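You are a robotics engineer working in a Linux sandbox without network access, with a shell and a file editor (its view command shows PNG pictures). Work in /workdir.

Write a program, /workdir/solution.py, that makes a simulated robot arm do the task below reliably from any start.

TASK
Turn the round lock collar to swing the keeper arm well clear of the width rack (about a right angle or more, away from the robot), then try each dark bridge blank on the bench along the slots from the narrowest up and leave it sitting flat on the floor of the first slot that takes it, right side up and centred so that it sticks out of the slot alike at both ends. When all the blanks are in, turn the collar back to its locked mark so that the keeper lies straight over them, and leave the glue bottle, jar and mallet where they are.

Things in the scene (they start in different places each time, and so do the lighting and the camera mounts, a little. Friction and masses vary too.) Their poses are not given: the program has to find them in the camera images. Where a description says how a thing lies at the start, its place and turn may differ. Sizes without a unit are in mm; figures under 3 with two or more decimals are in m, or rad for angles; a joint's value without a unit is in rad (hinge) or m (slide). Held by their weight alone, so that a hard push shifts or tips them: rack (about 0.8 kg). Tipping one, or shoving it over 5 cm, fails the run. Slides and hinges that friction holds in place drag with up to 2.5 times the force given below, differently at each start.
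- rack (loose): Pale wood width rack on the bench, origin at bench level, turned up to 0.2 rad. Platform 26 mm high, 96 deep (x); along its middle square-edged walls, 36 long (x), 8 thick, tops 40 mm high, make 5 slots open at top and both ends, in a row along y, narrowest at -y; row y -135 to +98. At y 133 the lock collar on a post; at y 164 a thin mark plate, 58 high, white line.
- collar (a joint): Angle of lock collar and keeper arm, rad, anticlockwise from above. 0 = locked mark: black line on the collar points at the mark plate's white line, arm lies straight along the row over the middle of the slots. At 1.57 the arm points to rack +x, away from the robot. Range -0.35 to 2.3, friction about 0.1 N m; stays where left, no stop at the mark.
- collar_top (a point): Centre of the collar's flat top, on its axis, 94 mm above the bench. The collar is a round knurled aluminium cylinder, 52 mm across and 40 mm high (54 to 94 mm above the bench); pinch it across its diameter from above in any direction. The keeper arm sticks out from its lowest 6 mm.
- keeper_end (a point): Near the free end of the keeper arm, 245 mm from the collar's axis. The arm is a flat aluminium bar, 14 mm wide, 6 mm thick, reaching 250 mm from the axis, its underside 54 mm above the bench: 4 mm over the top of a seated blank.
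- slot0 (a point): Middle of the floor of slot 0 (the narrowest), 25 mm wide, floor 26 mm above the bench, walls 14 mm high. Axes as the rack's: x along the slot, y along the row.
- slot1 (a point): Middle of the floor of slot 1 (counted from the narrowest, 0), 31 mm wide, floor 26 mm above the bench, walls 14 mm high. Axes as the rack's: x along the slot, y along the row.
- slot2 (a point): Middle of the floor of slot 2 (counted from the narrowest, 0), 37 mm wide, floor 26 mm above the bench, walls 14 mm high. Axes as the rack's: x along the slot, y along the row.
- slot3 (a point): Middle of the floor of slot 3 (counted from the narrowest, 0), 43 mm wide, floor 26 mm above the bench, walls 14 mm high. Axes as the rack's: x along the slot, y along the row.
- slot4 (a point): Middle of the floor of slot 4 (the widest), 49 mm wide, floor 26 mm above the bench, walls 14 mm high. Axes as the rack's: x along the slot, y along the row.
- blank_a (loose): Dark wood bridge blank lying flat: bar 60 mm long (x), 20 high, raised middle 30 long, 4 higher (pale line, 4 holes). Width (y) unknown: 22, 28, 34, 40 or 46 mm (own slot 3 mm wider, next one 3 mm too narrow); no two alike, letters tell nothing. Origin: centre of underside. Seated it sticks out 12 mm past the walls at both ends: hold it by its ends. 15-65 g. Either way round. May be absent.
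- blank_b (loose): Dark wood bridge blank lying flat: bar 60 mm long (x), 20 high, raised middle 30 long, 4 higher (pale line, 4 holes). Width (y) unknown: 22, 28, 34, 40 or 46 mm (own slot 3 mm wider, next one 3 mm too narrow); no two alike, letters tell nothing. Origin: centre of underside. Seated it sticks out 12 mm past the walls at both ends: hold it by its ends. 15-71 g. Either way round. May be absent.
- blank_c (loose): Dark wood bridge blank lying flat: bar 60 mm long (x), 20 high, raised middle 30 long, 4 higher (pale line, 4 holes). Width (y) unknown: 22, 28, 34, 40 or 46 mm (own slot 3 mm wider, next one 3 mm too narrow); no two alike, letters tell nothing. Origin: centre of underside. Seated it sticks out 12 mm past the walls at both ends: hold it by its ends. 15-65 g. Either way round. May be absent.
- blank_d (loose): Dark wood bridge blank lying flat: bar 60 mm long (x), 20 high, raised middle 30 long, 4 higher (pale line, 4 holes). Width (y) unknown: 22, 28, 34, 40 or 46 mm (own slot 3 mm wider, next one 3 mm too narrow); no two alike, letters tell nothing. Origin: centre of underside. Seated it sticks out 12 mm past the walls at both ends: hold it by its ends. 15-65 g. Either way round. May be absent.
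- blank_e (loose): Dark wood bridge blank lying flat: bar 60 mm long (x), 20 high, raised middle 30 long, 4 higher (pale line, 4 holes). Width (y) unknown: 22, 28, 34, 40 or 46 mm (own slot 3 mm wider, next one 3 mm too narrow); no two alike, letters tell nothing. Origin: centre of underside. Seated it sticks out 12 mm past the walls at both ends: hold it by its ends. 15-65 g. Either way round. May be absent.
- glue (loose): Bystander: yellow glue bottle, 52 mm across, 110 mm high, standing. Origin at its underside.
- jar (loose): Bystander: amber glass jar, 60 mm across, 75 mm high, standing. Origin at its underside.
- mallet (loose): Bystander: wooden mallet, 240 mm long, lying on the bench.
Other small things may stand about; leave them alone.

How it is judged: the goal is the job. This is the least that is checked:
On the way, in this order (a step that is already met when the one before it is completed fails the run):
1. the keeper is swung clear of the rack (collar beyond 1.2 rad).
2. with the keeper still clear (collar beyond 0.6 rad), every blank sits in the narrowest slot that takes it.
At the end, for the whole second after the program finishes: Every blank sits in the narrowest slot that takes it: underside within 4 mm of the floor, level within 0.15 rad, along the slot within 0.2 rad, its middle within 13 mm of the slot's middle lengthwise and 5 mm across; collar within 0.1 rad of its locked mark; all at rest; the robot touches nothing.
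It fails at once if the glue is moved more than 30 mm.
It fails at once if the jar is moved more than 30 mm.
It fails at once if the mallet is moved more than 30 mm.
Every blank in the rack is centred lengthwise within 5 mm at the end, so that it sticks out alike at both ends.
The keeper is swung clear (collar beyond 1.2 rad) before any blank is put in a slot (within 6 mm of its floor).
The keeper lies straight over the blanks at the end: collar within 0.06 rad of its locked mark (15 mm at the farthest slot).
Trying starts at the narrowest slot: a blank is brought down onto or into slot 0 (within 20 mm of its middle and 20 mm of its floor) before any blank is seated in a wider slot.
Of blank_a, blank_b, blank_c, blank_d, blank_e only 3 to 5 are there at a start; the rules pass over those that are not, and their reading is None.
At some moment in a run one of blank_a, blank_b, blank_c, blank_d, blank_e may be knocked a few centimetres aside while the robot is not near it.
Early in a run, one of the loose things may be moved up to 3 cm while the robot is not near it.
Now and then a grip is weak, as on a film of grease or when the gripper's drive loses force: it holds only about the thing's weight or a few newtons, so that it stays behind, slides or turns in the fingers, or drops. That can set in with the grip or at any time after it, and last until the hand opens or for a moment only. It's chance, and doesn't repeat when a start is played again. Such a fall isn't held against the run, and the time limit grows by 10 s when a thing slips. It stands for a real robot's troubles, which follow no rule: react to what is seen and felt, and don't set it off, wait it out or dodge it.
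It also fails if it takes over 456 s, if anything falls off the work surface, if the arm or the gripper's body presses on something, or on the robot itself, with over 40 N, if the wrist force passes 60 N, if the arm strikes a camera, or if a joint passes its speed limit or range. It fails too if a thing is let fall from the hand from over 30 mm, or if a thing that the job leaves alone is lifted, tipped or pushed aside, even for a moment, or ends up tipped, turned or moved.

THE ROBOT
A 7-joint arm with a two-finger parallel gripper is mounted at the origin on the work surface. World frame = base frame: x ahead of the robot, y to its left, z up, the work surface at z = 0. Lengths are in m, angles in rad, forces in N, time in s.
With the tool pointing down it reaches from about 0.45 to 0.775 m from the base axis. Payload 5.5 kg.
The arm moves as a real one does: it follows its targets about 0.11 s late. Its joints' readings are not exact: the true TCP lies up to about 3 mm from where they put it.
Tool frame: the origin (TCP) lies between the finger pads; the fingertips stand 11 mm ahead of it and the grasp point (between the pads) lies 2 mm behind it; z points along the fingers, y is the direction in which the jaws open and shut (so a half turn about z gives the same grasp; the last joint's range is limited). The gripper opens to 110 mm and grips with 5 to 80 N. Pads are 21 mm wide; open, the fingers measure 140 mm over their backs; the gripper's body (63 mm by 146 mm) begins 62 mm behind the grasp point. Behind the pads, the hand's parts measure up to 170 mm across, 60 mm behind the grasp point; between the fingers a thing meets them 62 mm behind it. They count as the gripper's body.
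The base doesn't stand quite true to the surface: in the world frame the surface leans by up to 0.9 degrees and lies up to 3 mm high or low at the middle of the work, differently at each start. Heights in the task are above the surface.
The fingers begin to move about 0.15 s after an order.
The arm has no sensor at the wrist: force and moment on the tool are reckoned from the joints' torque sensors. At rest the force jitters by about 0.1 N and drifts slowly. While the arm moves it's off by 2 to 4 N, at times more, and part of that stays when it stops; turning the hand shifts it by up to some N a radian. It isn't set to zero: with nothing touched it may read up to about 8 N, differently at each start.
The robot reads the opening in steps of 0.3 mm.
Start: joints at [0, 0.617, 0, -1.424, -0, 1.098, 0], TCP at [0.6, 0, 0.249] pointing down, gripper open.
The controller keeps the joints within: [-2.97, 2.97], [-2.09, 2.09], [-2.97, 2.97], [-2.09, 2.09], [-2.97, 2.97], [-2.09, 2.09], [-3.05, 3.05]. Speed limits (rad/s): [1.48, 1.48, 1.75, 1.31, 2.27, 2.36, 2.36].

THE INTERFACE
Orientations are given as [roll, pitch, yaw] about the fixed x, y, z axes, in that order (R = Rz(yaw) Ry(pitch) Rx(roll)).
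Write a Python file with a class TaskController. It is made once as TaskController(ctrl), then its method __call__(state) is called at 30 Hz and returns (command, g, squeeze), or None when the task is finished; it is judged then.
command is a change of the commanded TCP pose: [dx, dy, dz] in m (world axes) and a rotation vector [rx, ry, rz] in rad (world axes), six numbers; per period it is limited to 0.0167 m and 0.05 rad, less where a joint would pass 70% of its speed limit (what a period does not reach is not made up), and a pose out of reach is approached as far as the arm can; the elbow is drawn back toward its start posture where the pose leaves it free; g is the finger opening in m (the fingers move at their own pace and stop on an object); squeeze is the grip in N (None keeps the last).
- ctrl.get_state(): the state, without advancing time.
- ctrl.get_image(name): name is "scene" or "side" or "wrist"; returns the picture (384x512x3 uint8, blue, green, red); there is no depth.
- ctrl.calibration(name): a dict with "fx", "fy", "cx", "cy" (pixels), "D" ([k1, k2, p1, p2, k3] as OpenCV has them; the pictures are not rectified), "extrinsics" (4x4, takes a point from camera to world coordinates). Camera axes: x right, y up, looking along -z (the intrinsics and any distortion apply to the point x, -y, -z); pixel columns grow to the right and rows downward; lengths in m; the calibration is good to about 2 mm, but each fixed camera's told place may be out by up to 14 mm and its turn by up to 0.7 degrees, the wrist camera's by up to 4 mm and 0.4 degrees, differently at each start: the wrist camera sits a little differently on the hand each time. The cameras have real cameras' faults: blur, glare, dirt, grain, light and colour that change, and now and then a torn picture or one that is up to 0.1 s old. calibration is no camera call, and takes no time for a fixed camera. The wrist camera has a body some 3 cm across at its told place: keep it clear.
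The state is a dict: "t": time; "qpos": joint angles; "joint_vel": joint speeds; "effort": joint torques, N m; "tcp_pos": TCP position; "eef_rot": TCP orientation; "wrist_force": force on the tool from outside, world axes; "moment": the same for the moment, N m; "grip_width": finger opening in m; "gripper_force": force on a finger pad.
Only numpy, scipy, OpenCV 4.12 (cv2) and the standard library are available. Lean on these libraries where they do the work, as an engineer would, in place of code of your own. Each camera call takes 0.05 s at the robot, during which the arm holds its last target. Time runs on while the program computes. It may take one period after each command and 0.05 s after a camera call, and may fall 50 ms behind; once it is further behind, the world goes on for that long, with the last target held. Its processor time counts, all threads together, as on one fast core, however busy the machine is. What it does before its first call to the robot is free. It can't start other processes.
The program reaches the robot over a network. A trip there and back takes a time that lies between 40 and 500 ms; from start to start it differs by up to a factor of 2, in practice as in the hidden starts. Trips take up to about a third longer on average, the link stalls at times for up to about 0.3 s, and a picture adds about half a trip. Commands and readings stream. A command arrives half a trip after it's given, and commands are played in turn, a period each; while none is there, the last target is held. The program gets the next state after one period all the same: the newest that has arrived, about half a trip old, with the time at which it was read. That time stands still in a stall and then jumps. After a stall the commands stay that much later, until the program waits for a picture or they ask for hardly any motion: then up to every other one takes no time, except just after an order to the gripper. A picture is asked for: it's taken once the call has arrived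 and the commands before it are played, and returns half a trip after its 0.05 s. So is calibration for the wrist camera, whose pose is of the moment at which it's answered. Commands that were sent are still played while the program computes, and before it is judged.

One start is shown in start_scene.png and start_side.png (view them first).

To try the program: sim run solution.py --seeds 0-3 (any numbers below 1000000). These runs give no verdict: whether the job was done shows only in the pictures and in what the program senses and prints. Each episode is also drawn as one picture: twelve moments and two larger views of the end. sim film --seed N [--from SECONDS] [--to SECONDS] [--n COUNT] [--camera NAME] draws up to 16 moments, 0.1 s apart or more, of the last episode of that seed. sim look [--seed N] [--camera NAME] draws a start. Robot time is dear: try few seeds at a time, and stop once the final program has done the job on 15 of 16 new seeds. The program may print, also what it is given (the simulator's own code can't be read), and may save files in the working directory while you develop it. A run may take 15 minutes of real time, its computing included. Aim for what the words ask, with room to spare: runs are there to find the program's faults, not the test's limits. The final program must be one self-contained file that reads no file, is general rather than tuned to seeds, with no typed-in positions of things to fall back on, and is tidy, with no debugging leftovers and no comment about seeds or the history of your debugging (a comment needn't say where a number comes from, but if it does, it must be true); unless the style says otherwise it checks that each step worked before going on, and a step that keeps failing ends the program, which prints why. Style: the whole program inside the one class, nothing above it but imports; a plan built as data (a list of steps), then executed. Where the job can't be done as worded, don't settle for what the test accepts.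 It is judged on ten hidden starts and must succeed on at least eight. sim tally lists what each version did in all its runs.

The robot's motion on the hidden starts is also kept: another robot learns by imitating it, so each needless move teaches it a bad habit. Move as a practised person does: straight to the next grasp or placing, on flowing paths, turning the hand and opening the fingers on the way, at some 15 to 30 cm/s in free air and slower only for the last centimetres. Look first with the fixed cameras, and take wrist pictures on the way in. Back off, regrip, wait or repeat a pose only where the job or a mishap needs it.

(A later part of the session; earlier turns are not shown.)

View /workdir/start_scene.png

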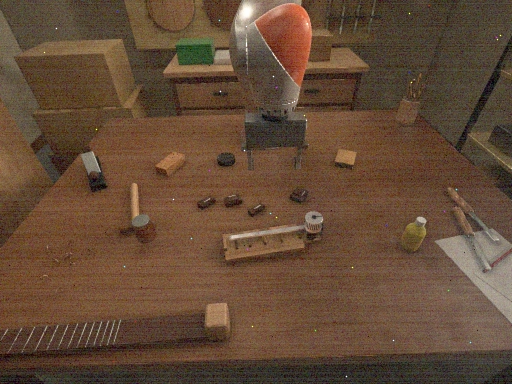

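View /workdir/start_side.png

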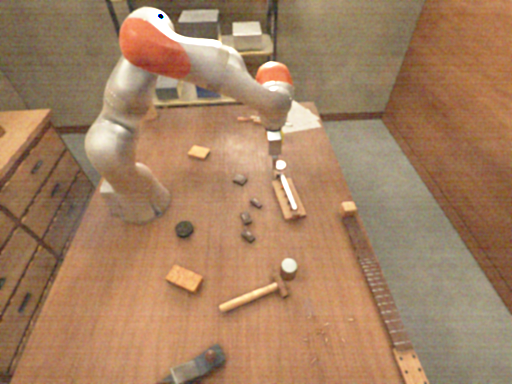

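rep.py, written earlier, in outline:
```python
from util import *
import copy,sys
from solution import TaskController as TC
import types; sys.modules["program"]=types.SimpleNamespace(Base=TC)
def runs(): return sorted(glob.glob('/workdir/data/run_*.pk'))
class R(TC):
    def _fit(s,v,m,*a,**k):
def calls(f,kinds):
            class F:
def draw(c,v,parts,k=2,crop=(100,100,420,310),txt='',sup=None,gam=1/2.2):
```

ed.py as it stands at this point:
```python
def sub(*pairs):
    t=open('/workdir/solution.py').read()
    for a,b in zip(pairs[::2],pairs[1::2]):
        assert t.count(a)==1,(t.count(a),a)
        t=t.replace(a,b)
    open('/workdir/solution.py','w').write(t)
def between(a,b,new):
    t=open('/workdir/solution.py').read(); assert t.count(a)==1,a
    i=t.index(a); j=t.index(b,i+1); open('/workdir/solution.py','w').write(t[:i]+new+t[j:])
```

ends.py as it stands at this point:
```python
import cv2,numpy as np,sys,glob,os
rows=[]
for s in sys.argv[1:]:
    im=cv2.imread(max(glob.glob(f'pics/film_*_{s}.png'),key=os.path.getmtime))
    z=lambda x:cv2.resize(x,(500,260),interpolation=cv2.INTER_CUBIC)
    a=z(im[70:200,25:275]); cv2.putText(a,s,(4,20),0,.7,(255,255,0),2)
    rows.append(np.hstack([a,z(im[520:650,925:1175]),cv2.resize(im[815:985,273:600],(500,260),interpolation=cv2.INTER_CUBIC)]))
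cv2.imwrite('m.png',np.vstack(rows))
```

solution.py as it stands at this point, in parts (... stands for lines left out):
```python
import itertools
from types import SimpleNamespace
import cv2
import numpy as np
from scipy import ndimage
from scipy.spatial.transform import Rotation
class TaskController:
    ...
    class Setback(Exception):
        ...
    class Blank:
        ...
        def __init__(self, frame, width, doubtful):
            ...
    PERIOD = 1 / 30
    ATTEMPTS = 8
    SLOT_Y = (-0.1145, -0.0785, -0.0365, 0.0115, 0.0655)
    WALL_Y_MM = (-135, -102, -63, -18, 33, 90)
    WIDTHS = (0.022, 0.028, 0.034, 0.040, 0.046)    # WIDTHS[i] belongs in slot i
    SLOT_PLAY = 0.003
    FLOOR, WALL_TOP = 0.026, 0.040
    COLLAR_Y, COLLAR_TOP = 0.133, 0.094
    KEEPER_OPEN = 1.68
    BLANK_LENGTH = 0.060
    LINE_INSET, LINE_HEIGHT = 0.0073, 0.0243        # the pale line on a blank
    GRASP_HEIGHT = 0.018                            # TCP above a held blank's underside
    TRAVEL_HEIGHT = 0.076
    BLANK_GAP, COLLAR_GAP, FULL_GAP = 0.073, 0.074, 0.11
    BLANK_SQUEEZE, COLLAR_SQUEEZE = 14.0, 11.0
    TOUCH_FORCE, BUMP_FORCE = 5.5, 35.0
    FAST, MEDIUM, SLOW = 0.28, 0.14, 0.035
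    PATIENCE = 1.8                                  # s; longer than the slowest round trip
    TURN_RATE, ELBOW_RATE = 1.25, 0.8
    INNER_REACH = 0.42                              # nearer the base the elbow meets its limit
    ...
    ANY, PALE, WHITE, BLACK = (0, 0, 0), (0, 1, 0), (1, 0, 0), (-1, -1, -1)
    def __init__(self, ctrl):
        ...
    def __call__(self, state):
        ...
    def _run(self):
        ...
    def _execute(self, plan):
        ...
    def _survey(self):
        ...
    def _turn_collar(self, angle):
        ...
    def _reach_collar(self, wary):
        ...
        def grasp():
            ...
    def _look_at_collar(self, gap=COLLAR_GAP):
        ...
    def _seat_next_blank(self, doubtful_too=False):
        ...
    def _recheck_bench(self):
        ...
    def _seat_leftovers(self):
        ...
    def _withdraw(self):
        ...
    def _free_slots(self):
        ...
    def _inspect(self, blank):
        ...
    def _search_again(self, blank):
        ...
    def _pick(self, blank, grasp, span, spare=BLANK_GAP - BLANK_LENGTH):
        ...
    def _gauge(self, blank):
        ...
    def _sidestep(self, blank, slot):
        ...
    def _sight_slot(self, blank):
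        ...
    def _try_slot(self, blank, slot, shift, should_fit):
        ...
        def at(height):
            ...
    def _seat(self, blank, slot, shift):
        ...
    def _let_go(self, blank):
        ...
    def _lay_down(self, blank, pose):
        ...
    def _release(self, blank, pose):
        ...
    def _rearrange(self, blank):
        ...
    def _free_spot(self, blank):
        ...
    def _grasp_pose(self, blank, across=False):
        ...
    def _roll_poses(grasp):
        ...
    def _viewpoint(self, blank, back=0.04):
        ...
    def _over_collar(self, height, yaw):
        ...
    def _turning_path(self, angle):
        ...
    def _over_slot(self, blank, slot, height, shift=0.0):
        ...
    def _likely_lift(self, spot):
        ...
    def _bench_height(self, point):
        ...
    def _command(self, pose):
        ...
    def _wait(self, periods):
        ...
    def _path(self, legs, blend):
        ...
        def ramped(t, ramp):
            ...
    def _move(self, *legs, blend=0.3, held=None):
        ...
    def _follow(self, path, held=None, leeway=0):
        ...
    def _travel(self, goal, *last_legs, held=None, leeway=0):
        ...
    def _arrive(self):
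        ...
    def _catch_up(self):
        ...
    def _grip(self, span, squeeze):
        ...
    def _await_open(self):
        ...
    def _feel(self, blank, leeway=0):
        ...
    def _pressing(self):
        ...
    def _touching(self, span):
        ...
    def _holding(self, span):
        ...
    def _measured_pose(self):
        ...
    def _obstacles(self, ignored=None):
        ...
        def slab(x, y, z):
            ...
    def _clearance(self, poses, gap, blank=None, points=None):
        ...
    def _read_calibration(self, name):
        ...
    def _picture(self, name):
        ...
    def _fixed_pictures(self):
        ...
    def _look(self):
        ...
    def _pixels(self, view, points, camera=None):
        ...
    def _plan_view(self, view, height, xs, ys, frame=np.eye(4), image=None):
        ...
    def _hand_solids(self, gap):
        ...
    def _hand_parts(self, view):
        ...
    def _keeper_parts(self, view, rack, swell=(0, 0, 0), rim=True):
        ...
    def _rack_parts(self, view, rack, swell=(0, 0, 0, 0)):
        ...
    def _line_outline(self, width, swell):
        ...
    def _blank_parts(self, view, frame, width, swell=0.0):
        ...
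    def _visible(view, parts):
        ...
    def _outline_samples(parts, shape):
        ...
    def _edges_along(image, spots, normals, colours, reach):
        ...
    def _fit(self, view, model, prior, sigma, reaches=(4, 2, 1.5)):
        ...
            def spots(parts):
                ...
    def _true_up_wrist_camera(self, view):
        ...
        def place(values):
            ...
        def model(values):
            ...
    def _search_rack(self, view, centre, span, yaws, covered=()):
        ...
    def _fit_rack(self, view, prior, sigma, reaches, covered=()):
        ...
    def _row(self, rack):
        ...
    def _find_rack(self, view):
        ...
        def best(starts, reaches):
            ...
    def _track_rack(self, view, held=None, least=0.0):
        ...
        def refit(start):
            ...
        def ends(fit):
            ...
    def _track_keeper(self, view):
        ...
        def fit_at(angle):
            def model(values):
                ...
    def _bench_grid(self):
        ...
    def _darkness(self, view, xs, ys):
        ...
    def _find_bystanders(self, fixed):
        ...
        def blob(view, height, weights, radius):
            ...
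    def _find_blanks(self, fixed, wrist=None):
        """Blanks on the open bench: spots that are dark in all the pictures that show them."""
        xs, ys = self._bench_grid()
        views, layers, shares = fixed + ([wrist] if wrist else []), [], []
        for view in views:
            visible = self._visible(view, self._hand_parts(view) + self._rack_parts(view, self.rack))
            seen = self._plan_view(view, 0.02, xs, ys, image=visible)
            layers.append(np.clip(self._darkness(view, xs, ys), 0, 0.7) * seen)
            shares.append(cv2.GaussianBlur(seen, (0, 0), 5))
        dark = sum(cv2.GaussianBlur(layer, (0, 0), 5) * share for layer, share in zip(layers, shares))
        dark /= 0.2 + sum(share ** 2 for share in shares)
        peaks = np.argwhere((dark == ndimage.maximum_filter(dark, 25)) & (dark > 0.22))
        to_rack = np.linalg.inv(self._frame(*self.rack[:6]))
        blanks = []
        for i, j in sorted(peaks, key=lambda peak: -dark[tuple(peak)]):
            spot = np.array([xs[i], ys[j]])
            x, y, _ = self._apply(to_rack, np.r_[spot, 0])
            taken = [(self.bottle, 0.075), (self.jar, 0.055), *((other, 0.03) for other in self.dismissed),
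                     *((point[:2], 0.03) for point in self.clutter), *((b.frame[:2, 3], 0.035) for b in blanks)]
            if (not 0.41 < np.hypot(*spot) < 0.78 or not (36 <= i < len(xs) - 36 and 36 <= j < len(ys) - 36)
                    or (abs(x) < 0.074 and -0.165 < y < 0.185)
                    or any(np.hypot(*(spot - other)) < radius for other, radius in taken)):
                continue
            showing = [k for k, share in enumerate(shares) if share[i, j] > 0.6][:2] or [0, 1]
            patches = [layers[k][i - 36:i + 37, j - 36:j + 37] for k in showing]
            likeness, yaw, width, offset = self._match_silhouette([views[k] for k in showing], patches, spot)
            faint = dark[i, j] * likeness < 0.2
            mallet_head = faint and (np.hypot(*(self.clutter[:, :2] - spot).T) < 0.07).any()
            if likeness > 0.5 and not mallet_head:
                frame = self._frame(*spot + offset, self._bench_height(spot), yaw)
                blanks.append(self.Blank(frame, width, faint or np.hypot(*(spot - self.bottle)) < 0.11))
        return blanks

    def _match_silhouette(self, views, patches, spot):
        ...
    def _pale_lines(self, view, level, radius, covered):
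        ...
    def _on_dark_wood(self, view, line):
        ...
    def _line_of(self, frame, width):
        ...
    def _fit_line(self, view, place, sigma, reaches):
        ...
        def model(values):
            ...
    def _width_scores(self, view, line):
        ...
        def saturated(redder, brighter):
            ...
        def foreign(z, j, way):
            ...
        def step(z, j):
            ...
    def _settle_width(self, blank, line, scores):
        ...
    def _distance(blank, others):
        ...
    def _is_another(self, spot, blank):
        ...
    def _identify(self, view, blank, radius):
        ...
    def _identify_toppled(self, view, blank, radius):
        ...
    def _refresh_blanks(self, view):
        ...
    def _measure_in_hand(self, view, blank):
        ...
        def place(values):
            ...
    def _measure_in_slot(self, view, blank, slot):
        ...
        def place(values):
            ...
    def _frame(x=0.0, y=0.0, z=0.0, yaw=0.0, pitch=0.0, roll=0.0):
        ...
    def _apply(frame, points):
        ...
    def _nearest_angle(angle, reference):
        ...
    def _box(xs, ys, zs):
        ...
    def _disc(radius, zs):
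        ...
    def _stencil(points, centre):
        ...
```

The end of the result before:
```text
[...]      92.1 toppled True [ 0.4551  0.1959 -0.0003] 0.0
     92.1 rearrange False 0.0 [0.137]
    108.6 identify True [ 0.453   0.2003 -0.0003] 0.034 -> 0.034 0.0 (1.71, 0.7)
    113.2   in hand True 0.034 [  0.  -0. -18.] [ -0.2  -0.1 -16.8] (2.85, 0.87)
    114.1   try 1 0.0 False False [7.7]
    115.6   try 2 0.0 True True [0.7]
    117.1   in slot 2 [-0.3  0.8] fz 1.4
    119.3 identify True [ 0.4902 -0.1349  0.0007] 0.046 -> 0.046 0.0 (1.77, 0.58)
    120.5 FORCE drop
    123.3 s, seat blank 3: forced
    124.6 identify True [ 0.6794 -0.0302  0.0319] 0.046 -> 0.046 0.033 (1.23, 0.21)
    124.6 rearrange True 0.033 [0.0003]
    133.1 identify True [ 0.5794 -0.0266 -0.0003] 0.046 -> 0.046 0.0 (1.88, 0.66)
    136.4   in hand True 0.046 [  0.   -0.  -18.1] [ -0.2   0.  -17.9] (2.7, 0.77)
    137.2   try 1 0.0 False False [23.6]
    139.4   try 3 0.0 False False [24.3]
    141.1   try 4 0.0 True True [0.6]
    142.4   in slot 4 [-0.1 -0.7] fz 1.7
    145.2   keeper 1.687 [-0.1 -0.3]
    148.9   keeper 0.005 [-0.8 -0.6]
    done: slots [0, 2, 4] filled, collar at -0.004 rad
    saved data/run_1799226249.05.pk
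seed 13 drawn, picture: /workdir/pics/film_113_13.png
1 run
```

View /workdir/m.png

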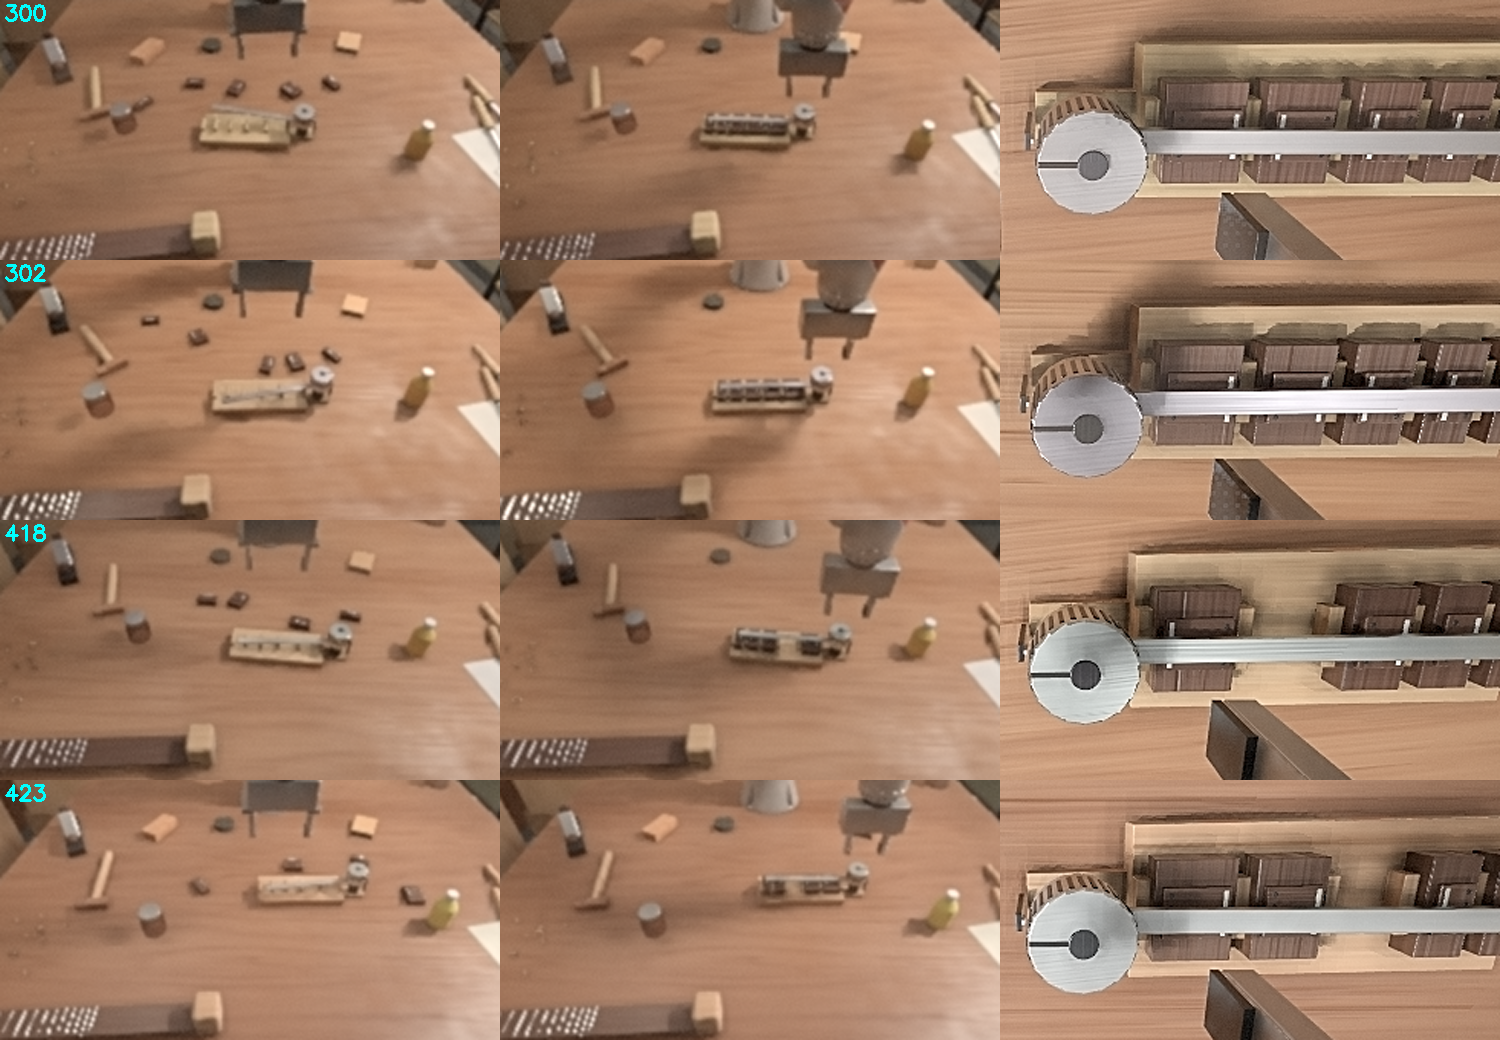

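```bash
cd /workdir && mv data/run_* r3/; sim run dev.py --seeds 418,423 | grep -v "rack d"; cat > t46.py <<'E'
from rep import *
import itertools
n=w=0
for f in sorted(glob.glob('r3/*.pk'))[-24:]+runs():
    rec,log,cams=pickle.load(open(f,'rb')); out=[]
    for k,g in itertools.groupby(log,key=lambda l:abs(l[0]['grip_width']-.06)<.003 and l[2]<.06):
        g=list(g)
        if k and len(g)>5:
            F=np.array([l[0]['gripper_force'] for l in g[2:-3]]); T=[l[0]['t'] for l in g[2:-3]]; n+=1
            if len(F) and F.min()<12: w+=1; out.append('%.1f: weak from +%.1f for %.1f of %.1f s, %.1fN'%(T[0],T[(F<12).argmax()]-T[0],(F<12).sum()/30,T[-1]-T[0],np.median(F[F<12])))
    if out: print(f[-12:],out)
print(n,w)
E
python3 t46.py
```

```text
seed 418: ran (68.08 s, 2.23 s of it while the program computed)
  peaks (forces smoothed over 0.04 s; joint_speed as a share of its limit): {'wrist_N': 24.57, 'joint_speed': 0.58}
  printed:
      4.3   keeper 0.111 [-0.1 -0.6]
      5.5   keeper 0.109 [-0.2 -0.4]
      8.6   keeper 1.675 [0.4 0.2]
     11.8 identify True [ 0.4555 -0.1908 -0.0008] 0.022 -> 0.028 0.0 (2.2, 0.73)
     11.8 identify False [ 0.4506 -0.094   0.001 ] 0.046 -> 0.046 0.0 (1.4, 0.53)
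     15.2   in hand True 0.028 [  0.   -0.  -18.1] [ -0.4   0.1 -18.1] (3.3, 1.03)
     16.4   try 0 0.0 False False [21.3]
     17.8   try 1 0.0 True True [0.3]
     18.8   in slot 1 [-0.3  0.6] fz 0.9
     21.4 identify True [0.54   0.2412 0.0007] 0.028 -> 0.022 0.0 (1.42, 0.54)
     24.9   in hand True 0.022 [ -0.  -0. -18.] [ -0.1   0.1 -19.3] (2.28, 0.66)
     25.8   try 0 0.0 True True [0.2]
     26.9   in slot 0 [-0.3 -0.6] fz 0.6
     29.2 identify True [0.5434 0.0843 0.0001] 0.034 -> 0.034 0.0 (2.14, 0.9)
     32.7   in hand True 0.034 [ -0.   -0.  -18.1] [ -0.3   0.1 -18.5] (2.97, 1.01)
     33.6   try 2 0.0 True True [0.7]
     34.7   in slot 2 [-0.2 -0.5] fz 0.7
     36.8 identify True [ 0.4504 -0.0934 -0.0013] 0.046 -> 0.04 0.0 (0.73, 0.05)
     40.0   in hand True 0.04 [  0.   -0.1 -18.1] [ -0.2   0.3 -18. ] (1.45, 0.15)
     40.8   try 3 0.0 True False [8.2]
     41.9   try 3 -0.0018 True False [10.1]
     43.1   try 3 0.0018 True False [22.2]
    45.3 s, seat blank 4: the blank looks narrow enough but catches on slot 3
     46.5 identify True [ 0.5168  0.04   -0.0003] 0.04 -> 0.046 0.0 (1.26, 0.16)
     49.3   in hand True 0.046 [  0.   -0.1 -18.1] [ -0.2   0.3 -18.7] (2.32, 0.52)
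     50.0   try 3 0.0 False False [25.1]
     51.6   try 4 0.0 True True [1.8]
     52.7   in slot 4 [-0.4  0.2] fz 2.2
     58.3 identify False [0.65   0.346  0.0011] 0.028 -> 0.028 0.0 None
     59.3 identify False [0.65   0.346  0.0011] 0.028 -> 0.028 0.0 None
     61.5   keeper 1.692 [ 0.1 -0.3]
     65.1   keeper 0.009 [-0.  -0.5]
    done: slots [0, 1, 2, 4] filled, collar at -0.007 rad
    saved data/run_1799226303.08.pk
seed 423: ran (72.97 s, 1.52 s of it while the program computed)
  peaks (forces smoothed over 0.04 s; joint_speed as a share of its limit): {'wrist_N': 20.92, 'joint_speed': 0.55}
  printed:
      4.3   keeper 0.134 [ 0.2 -0.5]
      5.7   keeper 0.137 [-0.2 -0.6]
      8.8   keeper 1.689 [ 0.7 -0.4]
     11.2 identify True [ 0.4189  0.2754 -0.0004] 0.022 -> 0.022 0.0 (2.26, 0.78)
     14.7   in hand True 0.022 [ -0.  -0. -18.] [ -0.1   0.1 -16.6] (3.22, 1.28)
     16.1   try 0 0.0 True True [-0.2]
     17.4   in slot 0 [-0.3  0.8] fz -0.5
     19.7 identify True [ 0.4133  0.0503 -0.0008] 0.034 -> 0.034 0.0 (2.25, 0.09)
     23.4   in hand True 0.034 [  0.    0.  -18.1] [ -0.3  -0.  -18.6] (3.15, 0.18)
     24.2   try 1 0.0 False False [9.1]
     25.6   try 2 0.0 True False [8.8]
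     26.8   try 2 -0.0018 True False [9.2]
     27.9   try 2 0.0018 True False [10.8]
    30.3 s, seat blank 2: the blank looks narrow enough but catches on slot 2
     31.5 identify True [ 0.4287  0.1374 -0.0007] 0.034 -> 0.04 0.0 (2.26, 0.8)
     34.4   in hand True 0.04 [  0.   -0.1 -18.1] [ -0.2   0.  -18.2] (3.46, 1.14)
     35.3   try 2 0.0 False False [18.0]
     36.8   try 3 0.0 True True [1.1]
     37.9   in slot 3 [-0.2  0.8] fz 2.0
     40.3 identify True [ 0.5318 -0.2165 -0.003 ] 0.034 -> 0.028 0.0 (2.19, 0.69)
     43.7   in hand True 0.028 [ -0.   -0.  -18.1] [ -0.2   0.1 -17.9] (3.25, 0.97)
     44.7   try 1 0.0 True True [3.1]
     45.8   in slot 1 [-0.2  0.5] fz 2.4
     48.5 identify True [0.5677 0.3891 0.0013] 0.046 -> 0.046 0.0 (2.39, 0.76)
     48.5 rearrange True 0.0 [0.]
     56.0 identify True [0.4677 0.34   0.0014] 0.046 -> 0.046 0.0 (2.38, 0.8)
     59.4   in hand True 0.046 [  0.  -0. -18.] [ -0.3   0.1 -17.6] (3.2, 0.99)
     60.3   try 2 0.0 False False [17.8]
     62.7   try 4 0.0 True True [-0.8]
     63.8   in slot 4 [-0.5  0.8] fz 1.2
     66.2   keeper 1.699 [ 0.1 -0.4]
     69.7   keeper 0.005 [-0.2 -0.1]
    done: slots [0, 1, 3, 4] filled, collar at -0.015 rad
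    saved data/run_1799226305.94.pk
seed 418 drawn, picture: /workdir/pics/film_115_418.png
seed 423 drawn, picture: /workdir/pics/film_115_423.png
2 run
223566.24.pk ['12.7: weak from +0.2 for 3.0 of 3.7 s, 7.6N']
223852.78.pk ['19.9: weak from +1.1 for 0.1 of 1.2 s, 2.6N', '24.4: weak from +0.9 for 1.3 of 2.7 s, 7.3N']
223866.58.pk ['12.5: weak from +0.2 for 0.4 of 0.5 s, 1.0N', '65.3: weak from +0.7 for 1.6 of 2.2 s, 4.2N']
223891.23.pk ['74.8: weak from +0.4 for 0.2 of 1.5 s, 3.3N']
223990.64.pk ['24.8: weak from +0.7 for 0.2 of 3.8 s, 1.5N', '37.6: weak from +0.1 for 1.3 of 1.3 s, 0.9N']
224006.75.pk ['12.8: weak from +0.1 for 2.3 of 2.4 s, 1.2N', '29.4: weak from +0.1 for 1.1 of 1.2 s, 10.7N', '77.8: weak from +2.2 for 0.1 of 4.3 s, 3.4N']
224047.26.pk ['24.2: weak from +2.9 for 0.6 of 4.2 s, 3.0N']
224524.00.pk ['12.5: weak from +0.1 for 0.4 of 0.5 s, 1.4N', '37.1: weak from +0.1 for 2.5 of 6.4 s, 8.5N']
225031.22.pk ['30.2: weak from +0.9 for 0.0 of 4.8 s, 7.9N']
226305.94.pk ['49.0: weak from +0.0 for 1.8 of 1.8 s, 0.0N']
151 16
```

```bash
cd /workdir && cat > t47.py <<'E'
from rep import *
ims=[]
for f,sp in (('data/run_1799226303.08.pk',(.65,.346)),('r3/run_1799225022.90.pk',(.624,.352)),('r3/run_1799223270.48.pk',(.614,.33))):
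  L=list(calls(f,('keeper',)))
  for c,v,w,a,t in (L[0],L[-3],L[-2]):
    bottle=(c._pixels(v,c._disc(26,[0,100])+[*c.bottle,0]),None,True); vis=c._visible(v,[*c._hand_parts(v),*c._rack_parts(v,c.rack),bottle]); ax=np.linspace(-.025,.025,9)
    iv=c._plan_view(v,c.LINE_HEIGHT,ax,ax,c._frame(*sp),vis).mean(); im=(v.image**.45*255*(.6+.4*vis[...,None])).astype(np.uint8); cv2.circle(im,c._pixels(v,np.r_[sp,.024]).astype(int),5,(0,0,255)); cv2.putText(im,'%.2f d=%.3f'%(iv,np.hypot(*(c.bottle-sp))),(5,370),0,.7,(0,255,255)); ims.append(im)
sheet(ims,3)
E
python3 t47.py
```

View /workdir/m.png

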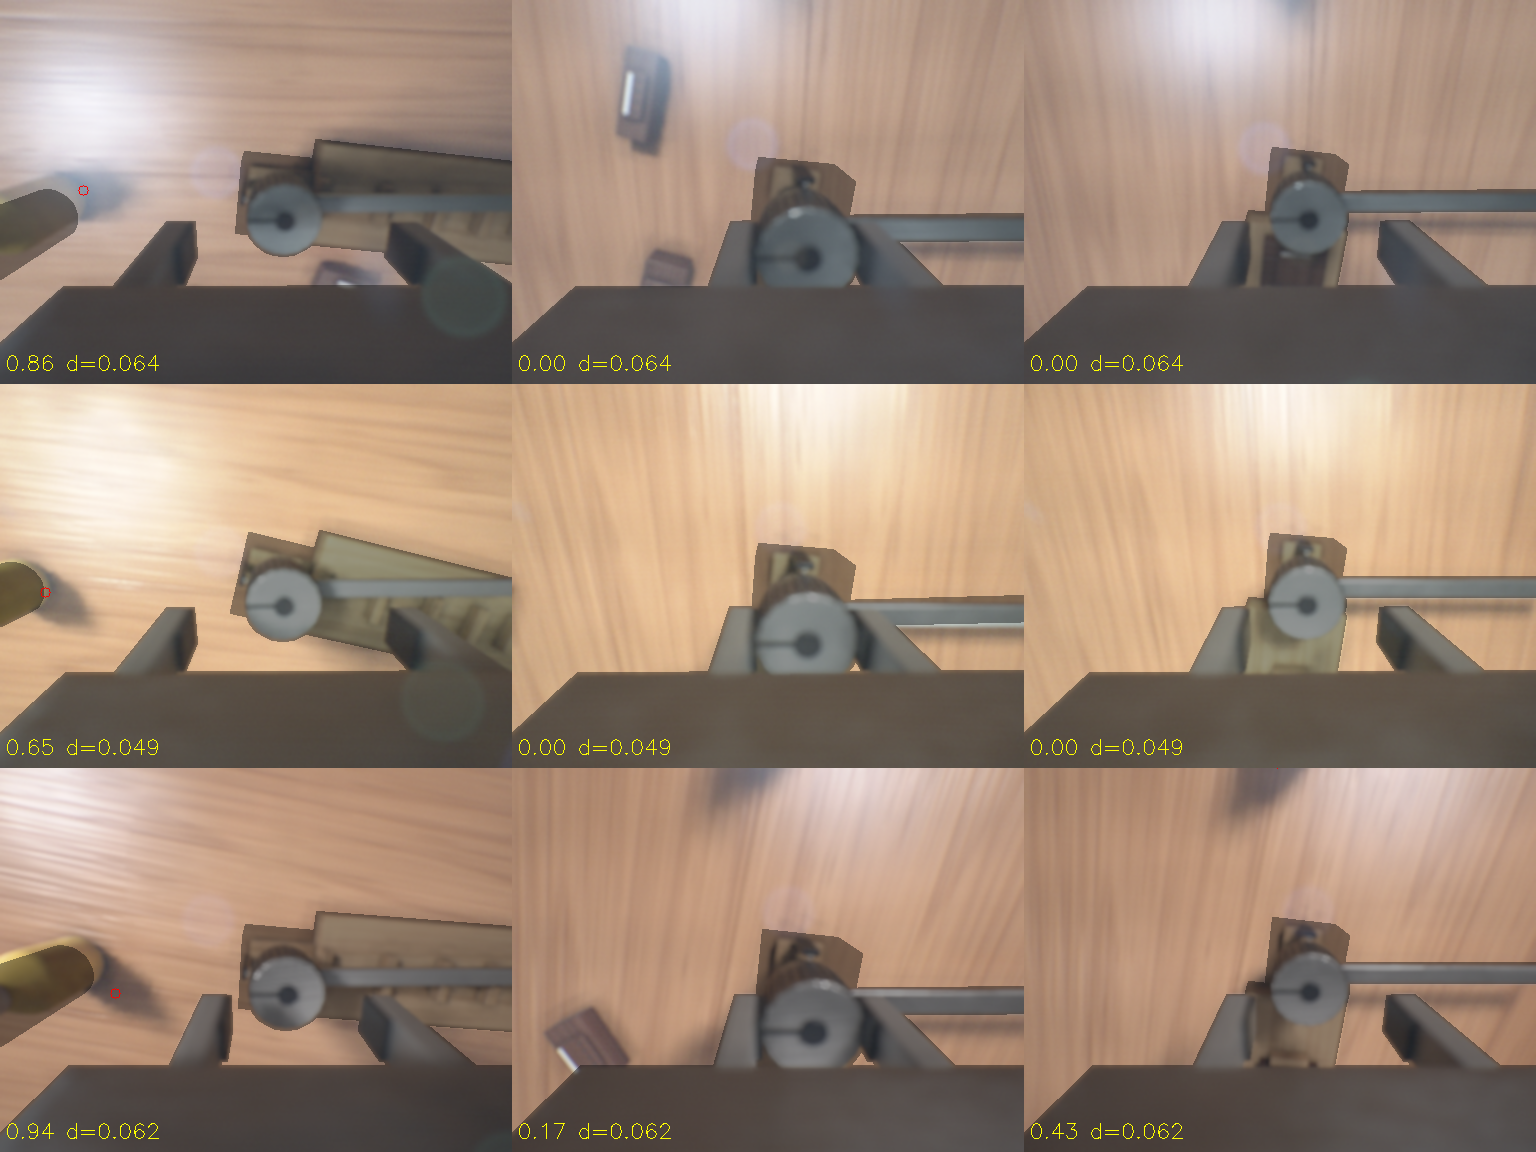

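```bash
cd /workdir && cat > e.py <<'E'
from ed import *
sub("""            taken = [(self.bottle, 0.075), (self.jar, 0.055), *((other, 0.03) for other in self.dismissed),
                     *((point[:2], 0.03) for point in self.clutter), *((b.frame[:2, 3], 0.035) for b in blanks)]
""","""            taken = [(self.bottle, 0.075), (self.jar, 0.055), *((other, 0.03) for other in self.dismissed),
                     *((point[:2], 0.03) for point in self.clutter),
                     *((blank.frame[:2, 3], 0.035) for blank in blanks)]
""",
"""            if likeness > 0.5 and not mallet_head:
""","""            from_bottle = np.hypot(*(spot + offset - self.bottle))      # whose shadow is dark too
            if likeness > 0.5 and from_bottle > 0.075 and not mallet_head:
""","faint or np.hypot(*(spot - self.bottle)) < 0.11","faint or from_bottle < 0.11")
E
python3 e.py; awk 'length>110{print NR}' solution.py; python3 -m pyflakes solution.py; sed -n 1,64p solution.py; grep -n "seed\|debug\|TODO\|open(" solution.py; sim run solution.py --seeds 500-503 | grep -v drawn; python3 ends.py 500 501 502 503
```

View /workdir/m.png

```text
import itertools
from types import SimpleNamespace

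import cv2
import numpy as np
from scipy import ndimage
from scipy.spatial.transform import Rotation


class TaskController:
    """Opens the keeper, gauges each blank along the free slots by touch, and locks the keeper.

    Things are located by fitting their outlines to picture edges. The hand frame has its origin
    at the TCP, z up along the fingers, y along the jaws and x towards the wrist camera. A pose is
    [x, y, z, yaw, pitch, roll]. Lengths are in m, except in the arguments of _box and _disc (mm).
    """

    class Setback(Exception):
        """A step did not work; the message says why."""

    class Blank:
        """What is known of a blank that is still to be seated."""

        def __init__(self, frame, width, doubtful):
            self.frame, self.width = frame, width   # the pale line lies on the frame's +y side
            self.lift = 0.0                         # height of its underside above the bench
            self.upright = True
            self.doubtful = doubtful                # perhaps only a shadow
            self.misses = 0                         # wrist pictures that failed to confirm it
            self.scores = None                      # per width and side, from wrist pictures
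            self.eye = None                         # where the camera was for the last of them
            self.snags = np.zeros(5)                # per width: failures to enter that width's slot
            self.refused = set()                    # slots that did not take it
            self.rank = 0                           # lower ranks are dealt with first
            self.lost = False                       # its place is only a guess
            self.in_hand = None                     # its frame in the hand's, while it is held
            self.span = None                        # its size between the pads
            self.last_held = None                   # the pose at which it was last felt
            self.weak = 0                           # periods for which the grip has been weak

    PERIOD = 1 / 30
    ATTEMPTS = 8

    SLOT_Y = (-0.1145, -0.0785, -0.0365, 0.0115, 0.0655)
    WALL_Y_MM = (-135, -102, -63, -18, 33, 90)
    WIDTHS = (0.022, 0.028, 0.034, 0.040, 0.046)    # WIDTHS[i] belongs in slot i
    SLOT_PLAY = 0.003
    FLOOR, WALL_TOP = 0.026, 0.040
    COLLAR_Y, COLLAR_TOP = 0.133, 0.094
    KEEPER_OPEN = 1.68
    BLANK_LENGTH = 0.060
    LINE_INSET, LINE_HEIGHT = 0.0073, 0.0243        # the pale line on a blank

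    GRASP_HEIGHT = 0.018                            # TCP above a held blank's underside
    TRAVEL_HEIGHT = 0.076
    BLANK_GAP, COLLAR_GAP, FULL_GAP = 0.073, 0.074, 0.11
    BLANK_SQUEEZE, COLLAR_SQUEEZE = 14.0, 11.0
    TOUCH_FORCE, BUMP_FORCE = 5.5, 35.0
    FAST, MEDIUM, SLOW = 0.28, 0.14, 0.035
    PATIENCE = 1.8                                  # s; longer than the slowest round trip
    TURN_RATE, ELBOW_RATE = 1.25, 0.8
    INNER_REACH = 0.42                              # nearer the base the elbow meets its limit

    # Colour direction (blue, green, red) in which the inside of an outline differs from outside.
228:        yield from self._await_open()
395:        yield from self._await_open()
419:            yield from self._await_open()
577:            yield from self._await_open()
630:            yield from self._await_open()
633:    def _await_open(self):
seed 500: ran (57.53 s, 1.58 s of it while the program computed)
  peaks (forces smoothed over 0.04 s; joint_speed as a share of its limit): {'wrist_N': 22.17, 'joint_speed': 0.58}
  printed:
    done: slots [0, 1, 2, 3] filled, collar at 0.002 rad
seed 501: ran (70.43 s, 1.61 s of it while the program computed)
  peaks (forces smoothed over 0.04 s; joint_speed as a share of its limit): {'wrist_N': 23.19, 'joint_speed': 0.56}
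  printed:
    done: slots [0, 1, 3, 4] filled, collar at 0.001 rad
seed 502: ran (55.5 s, 1.38 s of it while the program computed)
  peaks (forces smoothed over 0.04 s; joint_speed as a share of its limit): {'wrist_N': 26.74, 'joint_speed': 0.54}
  printed:
    done: slots [1, 3, 4] filled, collar at -0.005 rad
seed 503: ran (61.82 s, 1.27 s of it while the program computed)
  peaks (forces smoothed over 0.04 s; joint_speed as a share of its limit): {'wrist_N': 26.64, 'joint_speed': 0.58}
  printed:
    done: slots [2, 3, 4] filled, collar at -0.004 rad
4 run
```

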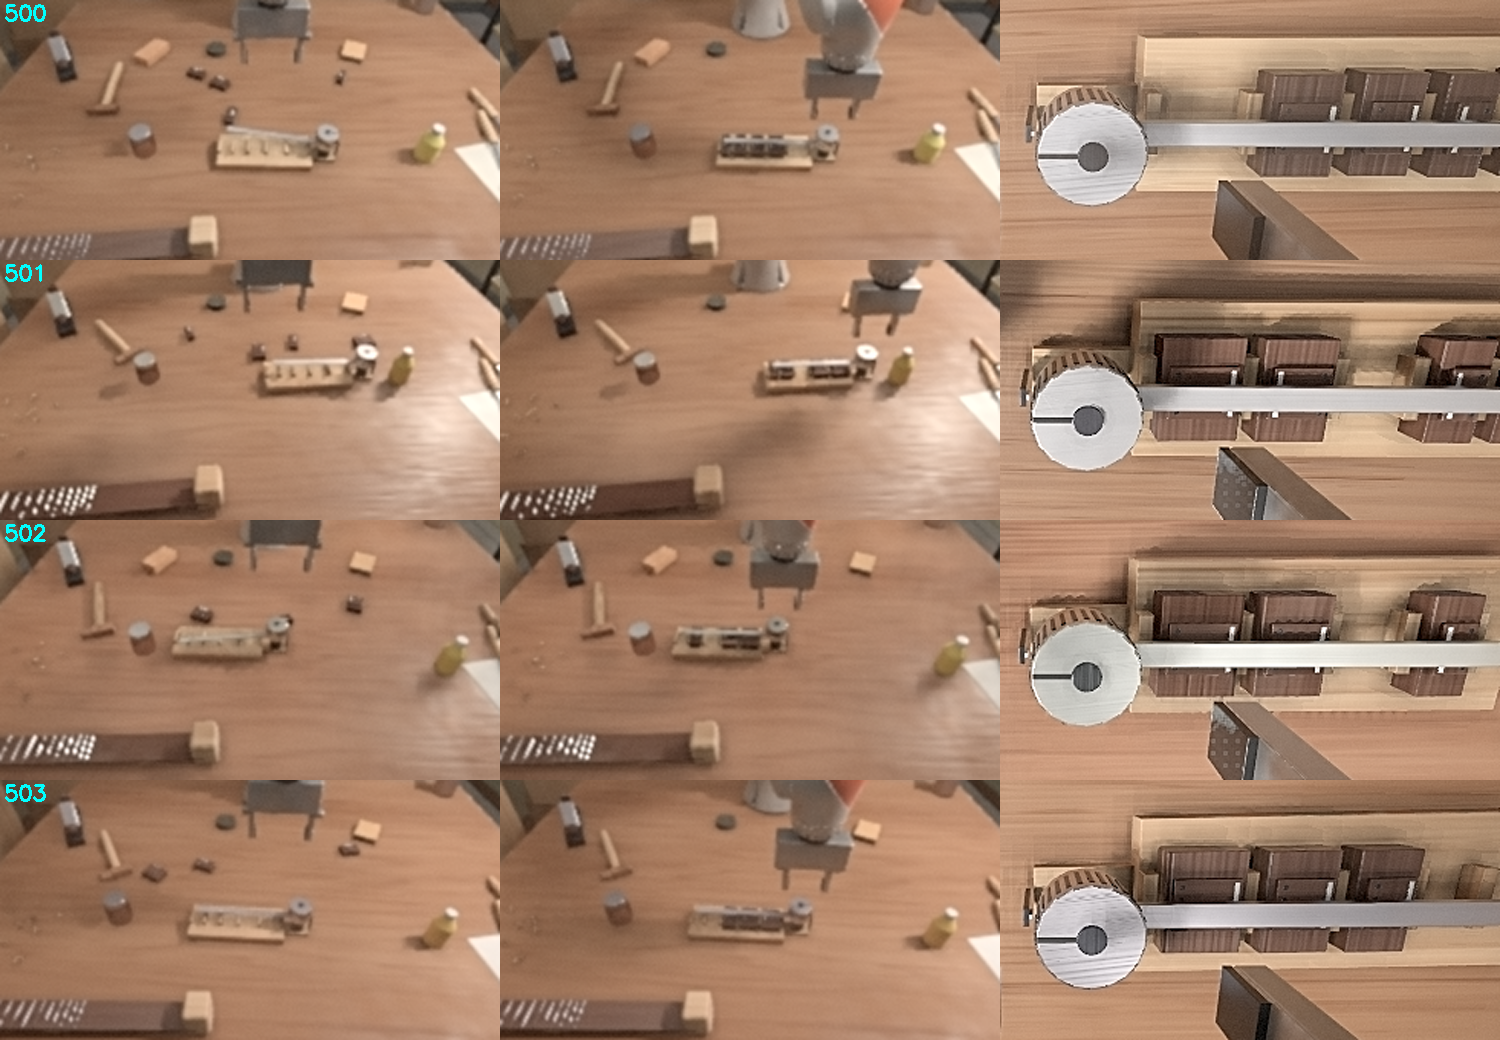

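```bash
cd /workdir && sim run solution.py --seeds 504-507 | grep -v drawn; python3 ends.py 504 505 506 507
```

```text
seed 504: ran (68.08 s, 1.29 s of it while the program computed)
  peaks (forces smoothed over 0.04 s; joint_speed as a share of its limit): {'wrist_N': 27.06, 'joint_speed': 0.56}
  printed:
    48.4 s, seat blank 3: the blank looks narrow enough but catches on slot 1
    done: slots [0, 2, 4] filled, collar at 0.002 rad
seed 505: ran (64.58 s, 1.46 s of it while the program computed)
  peaks (forces smoothed over 0.04 s; joint_speed as a share of its limit): {'wrist_N': 26.79, 'joint_speed': 0.56}
  printed:
    35.2 s, seat blank 3: the grip has gone weak
    done: slots [0, 1, 2, 4] filled, collar at 0.015 rad
seed 506: ran (76.05 s, 1.44 s of it while the program computed)
  peaks (forces smoothed over 0.04 s; joint_speed as a share of its limit): {'wrist_N': 23.54, 'joint_speed': 0.57}
  printed:
    49.4 s, seat blank 4: the blank looks narrow enough but catches on slot 3
    done: slots [0, 1, 2, 3, 4] filled, collar at 0.002 rad
seed 507: ran (73.28 s, 1.37 s of it while the program computed)
  peaks (forces smoothed over 0.04 s; joint_speed as a share of its limit): {'wrist_N': 27.44, 'joint_speed': 0.56}
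  printed:
    26.6 s, seat blank 2: the grip has gone weak
    done: slots [1, 2, 3, 4] filled, collar at -0.005 rad
4 run
```

View /workdir/m.png

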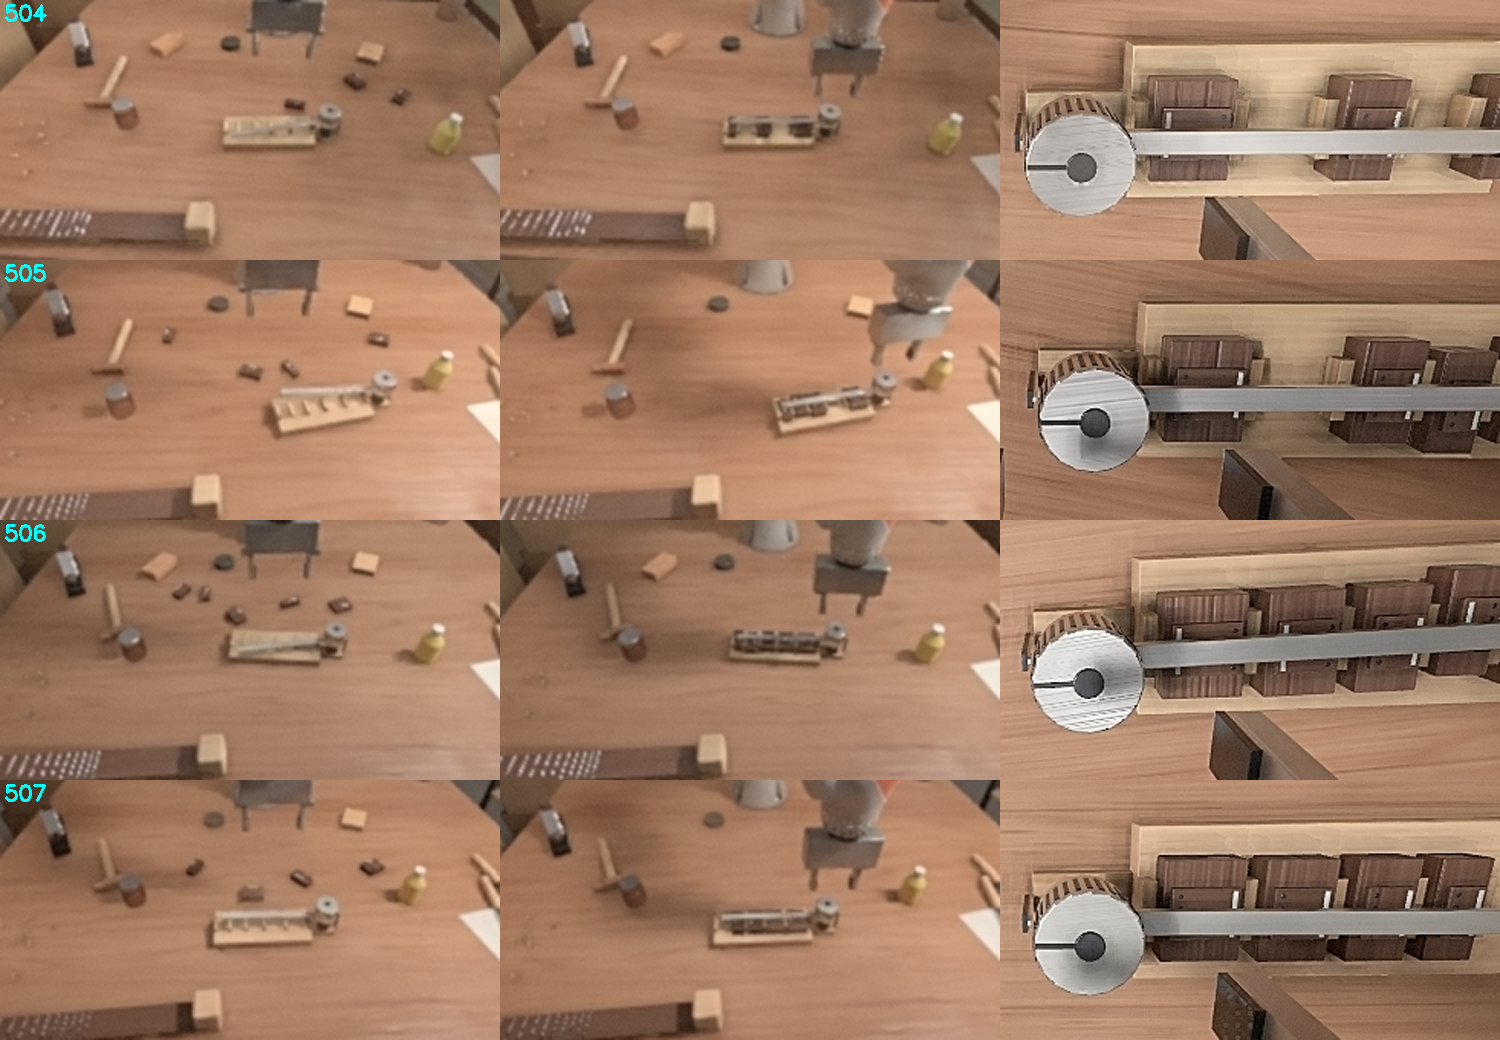

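```bash
cd /workdir && cat ends.py; ls -t | head -20; sim film --seed 506 --from 74 --to 77 --n 1 --camera wrist
```

```text
import cv2,numpy as np,sys,glob,os
rows=[]
for s in sys.argv[1:]:
    im=cv2.imread(max(glob.glob(f'pics/film_*_{s}.png'),key=os.path.getmtime))
    z=lambda x:cv2.resize(x,(500,260),interpolation=cv2.INTER_CUBIC)
    a=z(im[70:200,25:275]); cv2.putText(a,s,(4,20),0,.7,(255,255,0),2)
    rows.append(np.hstack([a,z(im[520:650,925:1175]),cv2.resize(im[815:985,273:600],(500,260),interpolation=cv2.INTER_CUBIC)]))
cv2.imwrite('m.png',np.vstack(rows))
m.png
pics
solution.py
e.py
t47.py
t46.py
data
r3
mis.py
dev.py
sv
t45.py
prev.py
t44.py
devtail.py
t43.py
t42.py
s300
stop.py
sv.py
picture: /workdir/pics/part_6_506.png
```

View /workdir/pics/part_6_506.png

```bash
cd /workdir && grep -n "def \|^class" solution.py; ls pics | grep 506
```

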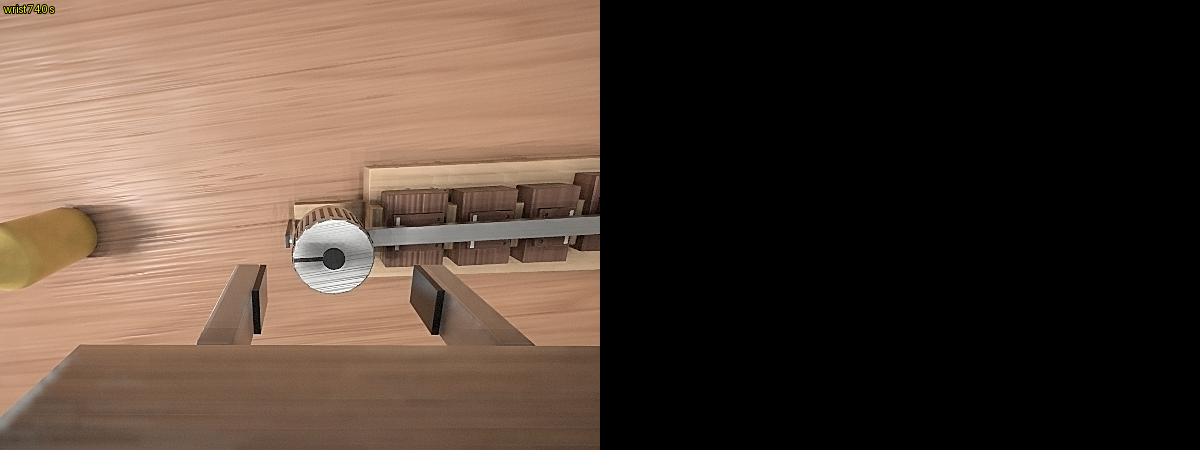

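```text
10:class TaskController:
24:        def __init__(self, frame, width, doubtful):
67:    def __init__(self, ctrl):
84:    def __call__(self, state):
90:    def _run(self):
102:    def _execute(self, plan):
117:    def _survey(self):
137:    def _turn_collar(self, angle):
160:    def _reach_collar(self, wary):
166:        def grasp():
181:    def _look_at_collar(self, gap=COLLAR_GAP):
187:    def _seat_next_blank(self, doubtful_too=False):
209:    def _recheck_bench(self):
221:    def _seat_leftovers(self):
227:    def _withdraw(self):
234:    def _free_slots(self):
237:    def _inspect(self, blank):
262:    def _search_again(self, blank):
281:    def _pick(self, blank, grasp, span, spare=BLANK_GAP - BLANK_LENGTH):
299:    def _gauge(self, blank):
317:    def _sidestep(self, blank, slot):
322:    def _sight_slot(self, blank):
332:    def _try_slot(self, blank, slot, shift, should_fit):
338:        def at(height):
359:    def _seat(self, blank, slot, shift):
376:    def _let_go(self, blank):
391:    def _lay_down(self, blank, pose):
397:    def _release(self, blank, pose):
405:    def _rearrange(self, blank):
434:    def _free_spot(self, blank):
456:    def _grasp_pose(self, blank, across=False):
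467:    def _roll_poses(grasp):
471:    def _viewpoint(self, blank, back=0.04):
481:    def _over_collar(self, height, yaw):
485:    def _turning_path(self, angle):
499:    def _over_slot(self, blank, slot, height, shift=0.0):
506:    def _likely_lift(self, spot):
511:    def _bench_height(self, point):
517:    def _command(self, pose):
523:    def _wait(self, periods):
527:    def _path(self, legs, blend):
548:        def ramped(t, ramp):
559:    def _move(self, *legs, blend=0.3, held=None):
562:    def _follow(self, path, held=None, leeway=0):
574:    def _travel(self, goal, *last_legs, held=None, leeway=0):
601:    def _arrive(self):
611:    def _catch_up(self):
616:    def _grip(self, span, squeeze):
633:    def _await_open(self):
638:    def _feel(self, blank, leeway=0):
647:    def _pressing(self):
650:    def _touching(self, span):
653:    def _holding(self, span):
656:    def _measured_pose(self):
665:    def _obstacles(self, ignored=None):
667:        def slab(x, y, z):
684:    def _clearance(self, poses, gap, blank=None, points=None):
702:    def _read_calibration(self, name):
710:    def _picture(self, name):
721:    def _fixed_pictures(self):
724:    def _look(self):
737:    def _pixels(self, view, points, camera=None):
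742:    def _plan_view(self, view, height, xs, ys, frame=np.eye(4), image=None):
754:    def _hand_solids(self, gap):
762:    def _hand_parts(self, view):
768:    def _keeper_parts(self, view, rack, swell=(0, 0, 0), rim=True):
780:    def _rack_parts(self, view, rack, swell=(0, 0, 0, 0)):
798:    def _line_outline(self, width, swell):
802:    def _blank_parts(self, view, frame, width, swell=0.0):
809:    def _visible(view, parts):
818:    def _outline_samples(parts, shape):
843:    def _edges_along(image, spots, normals, colours, reach):
860:    def _fit(self, view, model, prior, sigma, reaches=(4, 2, 1.5)):
875:            def spots(parts):
897:    def _true_up_wrist_camera(self, view):
901:        def place(values):
904:        def model(values):
914:    def _search_rack(self, view, centre, span, yaws, covered=()):
939:    def _fit_rack(self, view, prior, sigma, reaches, covered=()):
951:    def _row(self, rack):
955:    def _find_rack(self, view):
960:        def best(starts, reaches):
973:    def _track_rack(self, view, held=None, least=0.0):
985:        def refit(start):
988:        def ends(fit):
1011:    def _track_keeper(self, view):
1015:        def fit_at(angle):
1016:            def model(values):
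1036:    def _bench_grid(self):
1040:    def _darkness(self, view, xs, ys):
1047:    def _find_bystanders(self, fixed):
1054:        def blob(view, height, weights, radius):
1070:    def _find_blanks(self, fixed, wrist=None):
1105:    def _match_silhouette(self, views, patches, spot):
1126:    def _pale_lines(self, view, level, radius, covered):
1151:    def _on_dark_wood(self, view, line):
1160:    def _line_of(self, frame, width):
1164:    def _fit_line(self, view, place, sigma, reaches):
1168:        def model(values):
1174:    def _width_scores(self, view, line):
1192:        def saturated(redder, brighter):
1195:        def foreign(z, j, way):
1202:        def step(z, j):
1217:    def _settle_width(self, blank, line, scores):
1229:    def _distance(blank, others):
1232:    def _is_another(self, spot, blank):
1238:    def _identify(self, view, blank, radius):
1271:    def _identify_toppled(self, view, blank, radius):
1304:    def _refresh_blanks(self, view):
1317:    def _measure_in_hand(self, view, blank):
1327:        def place(values):
1340:    def _measure_in_slot(self, view, blank, slot):
1345:        def place(values):
1355:    def _frame(x=0.0, y=0.0, z=0.0, yaw=0.0, pitch=0.0, roll=0.0):
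1363:    def _apply(frame, points):
1367:    def _nearest_angle(angle, reference):
1371:    def _box(xs, ys, zs):
1375:    def _disc(radius, zs):
1381:    def _stencil(points, centre):
film_123_506.png
part_6_506.png
```

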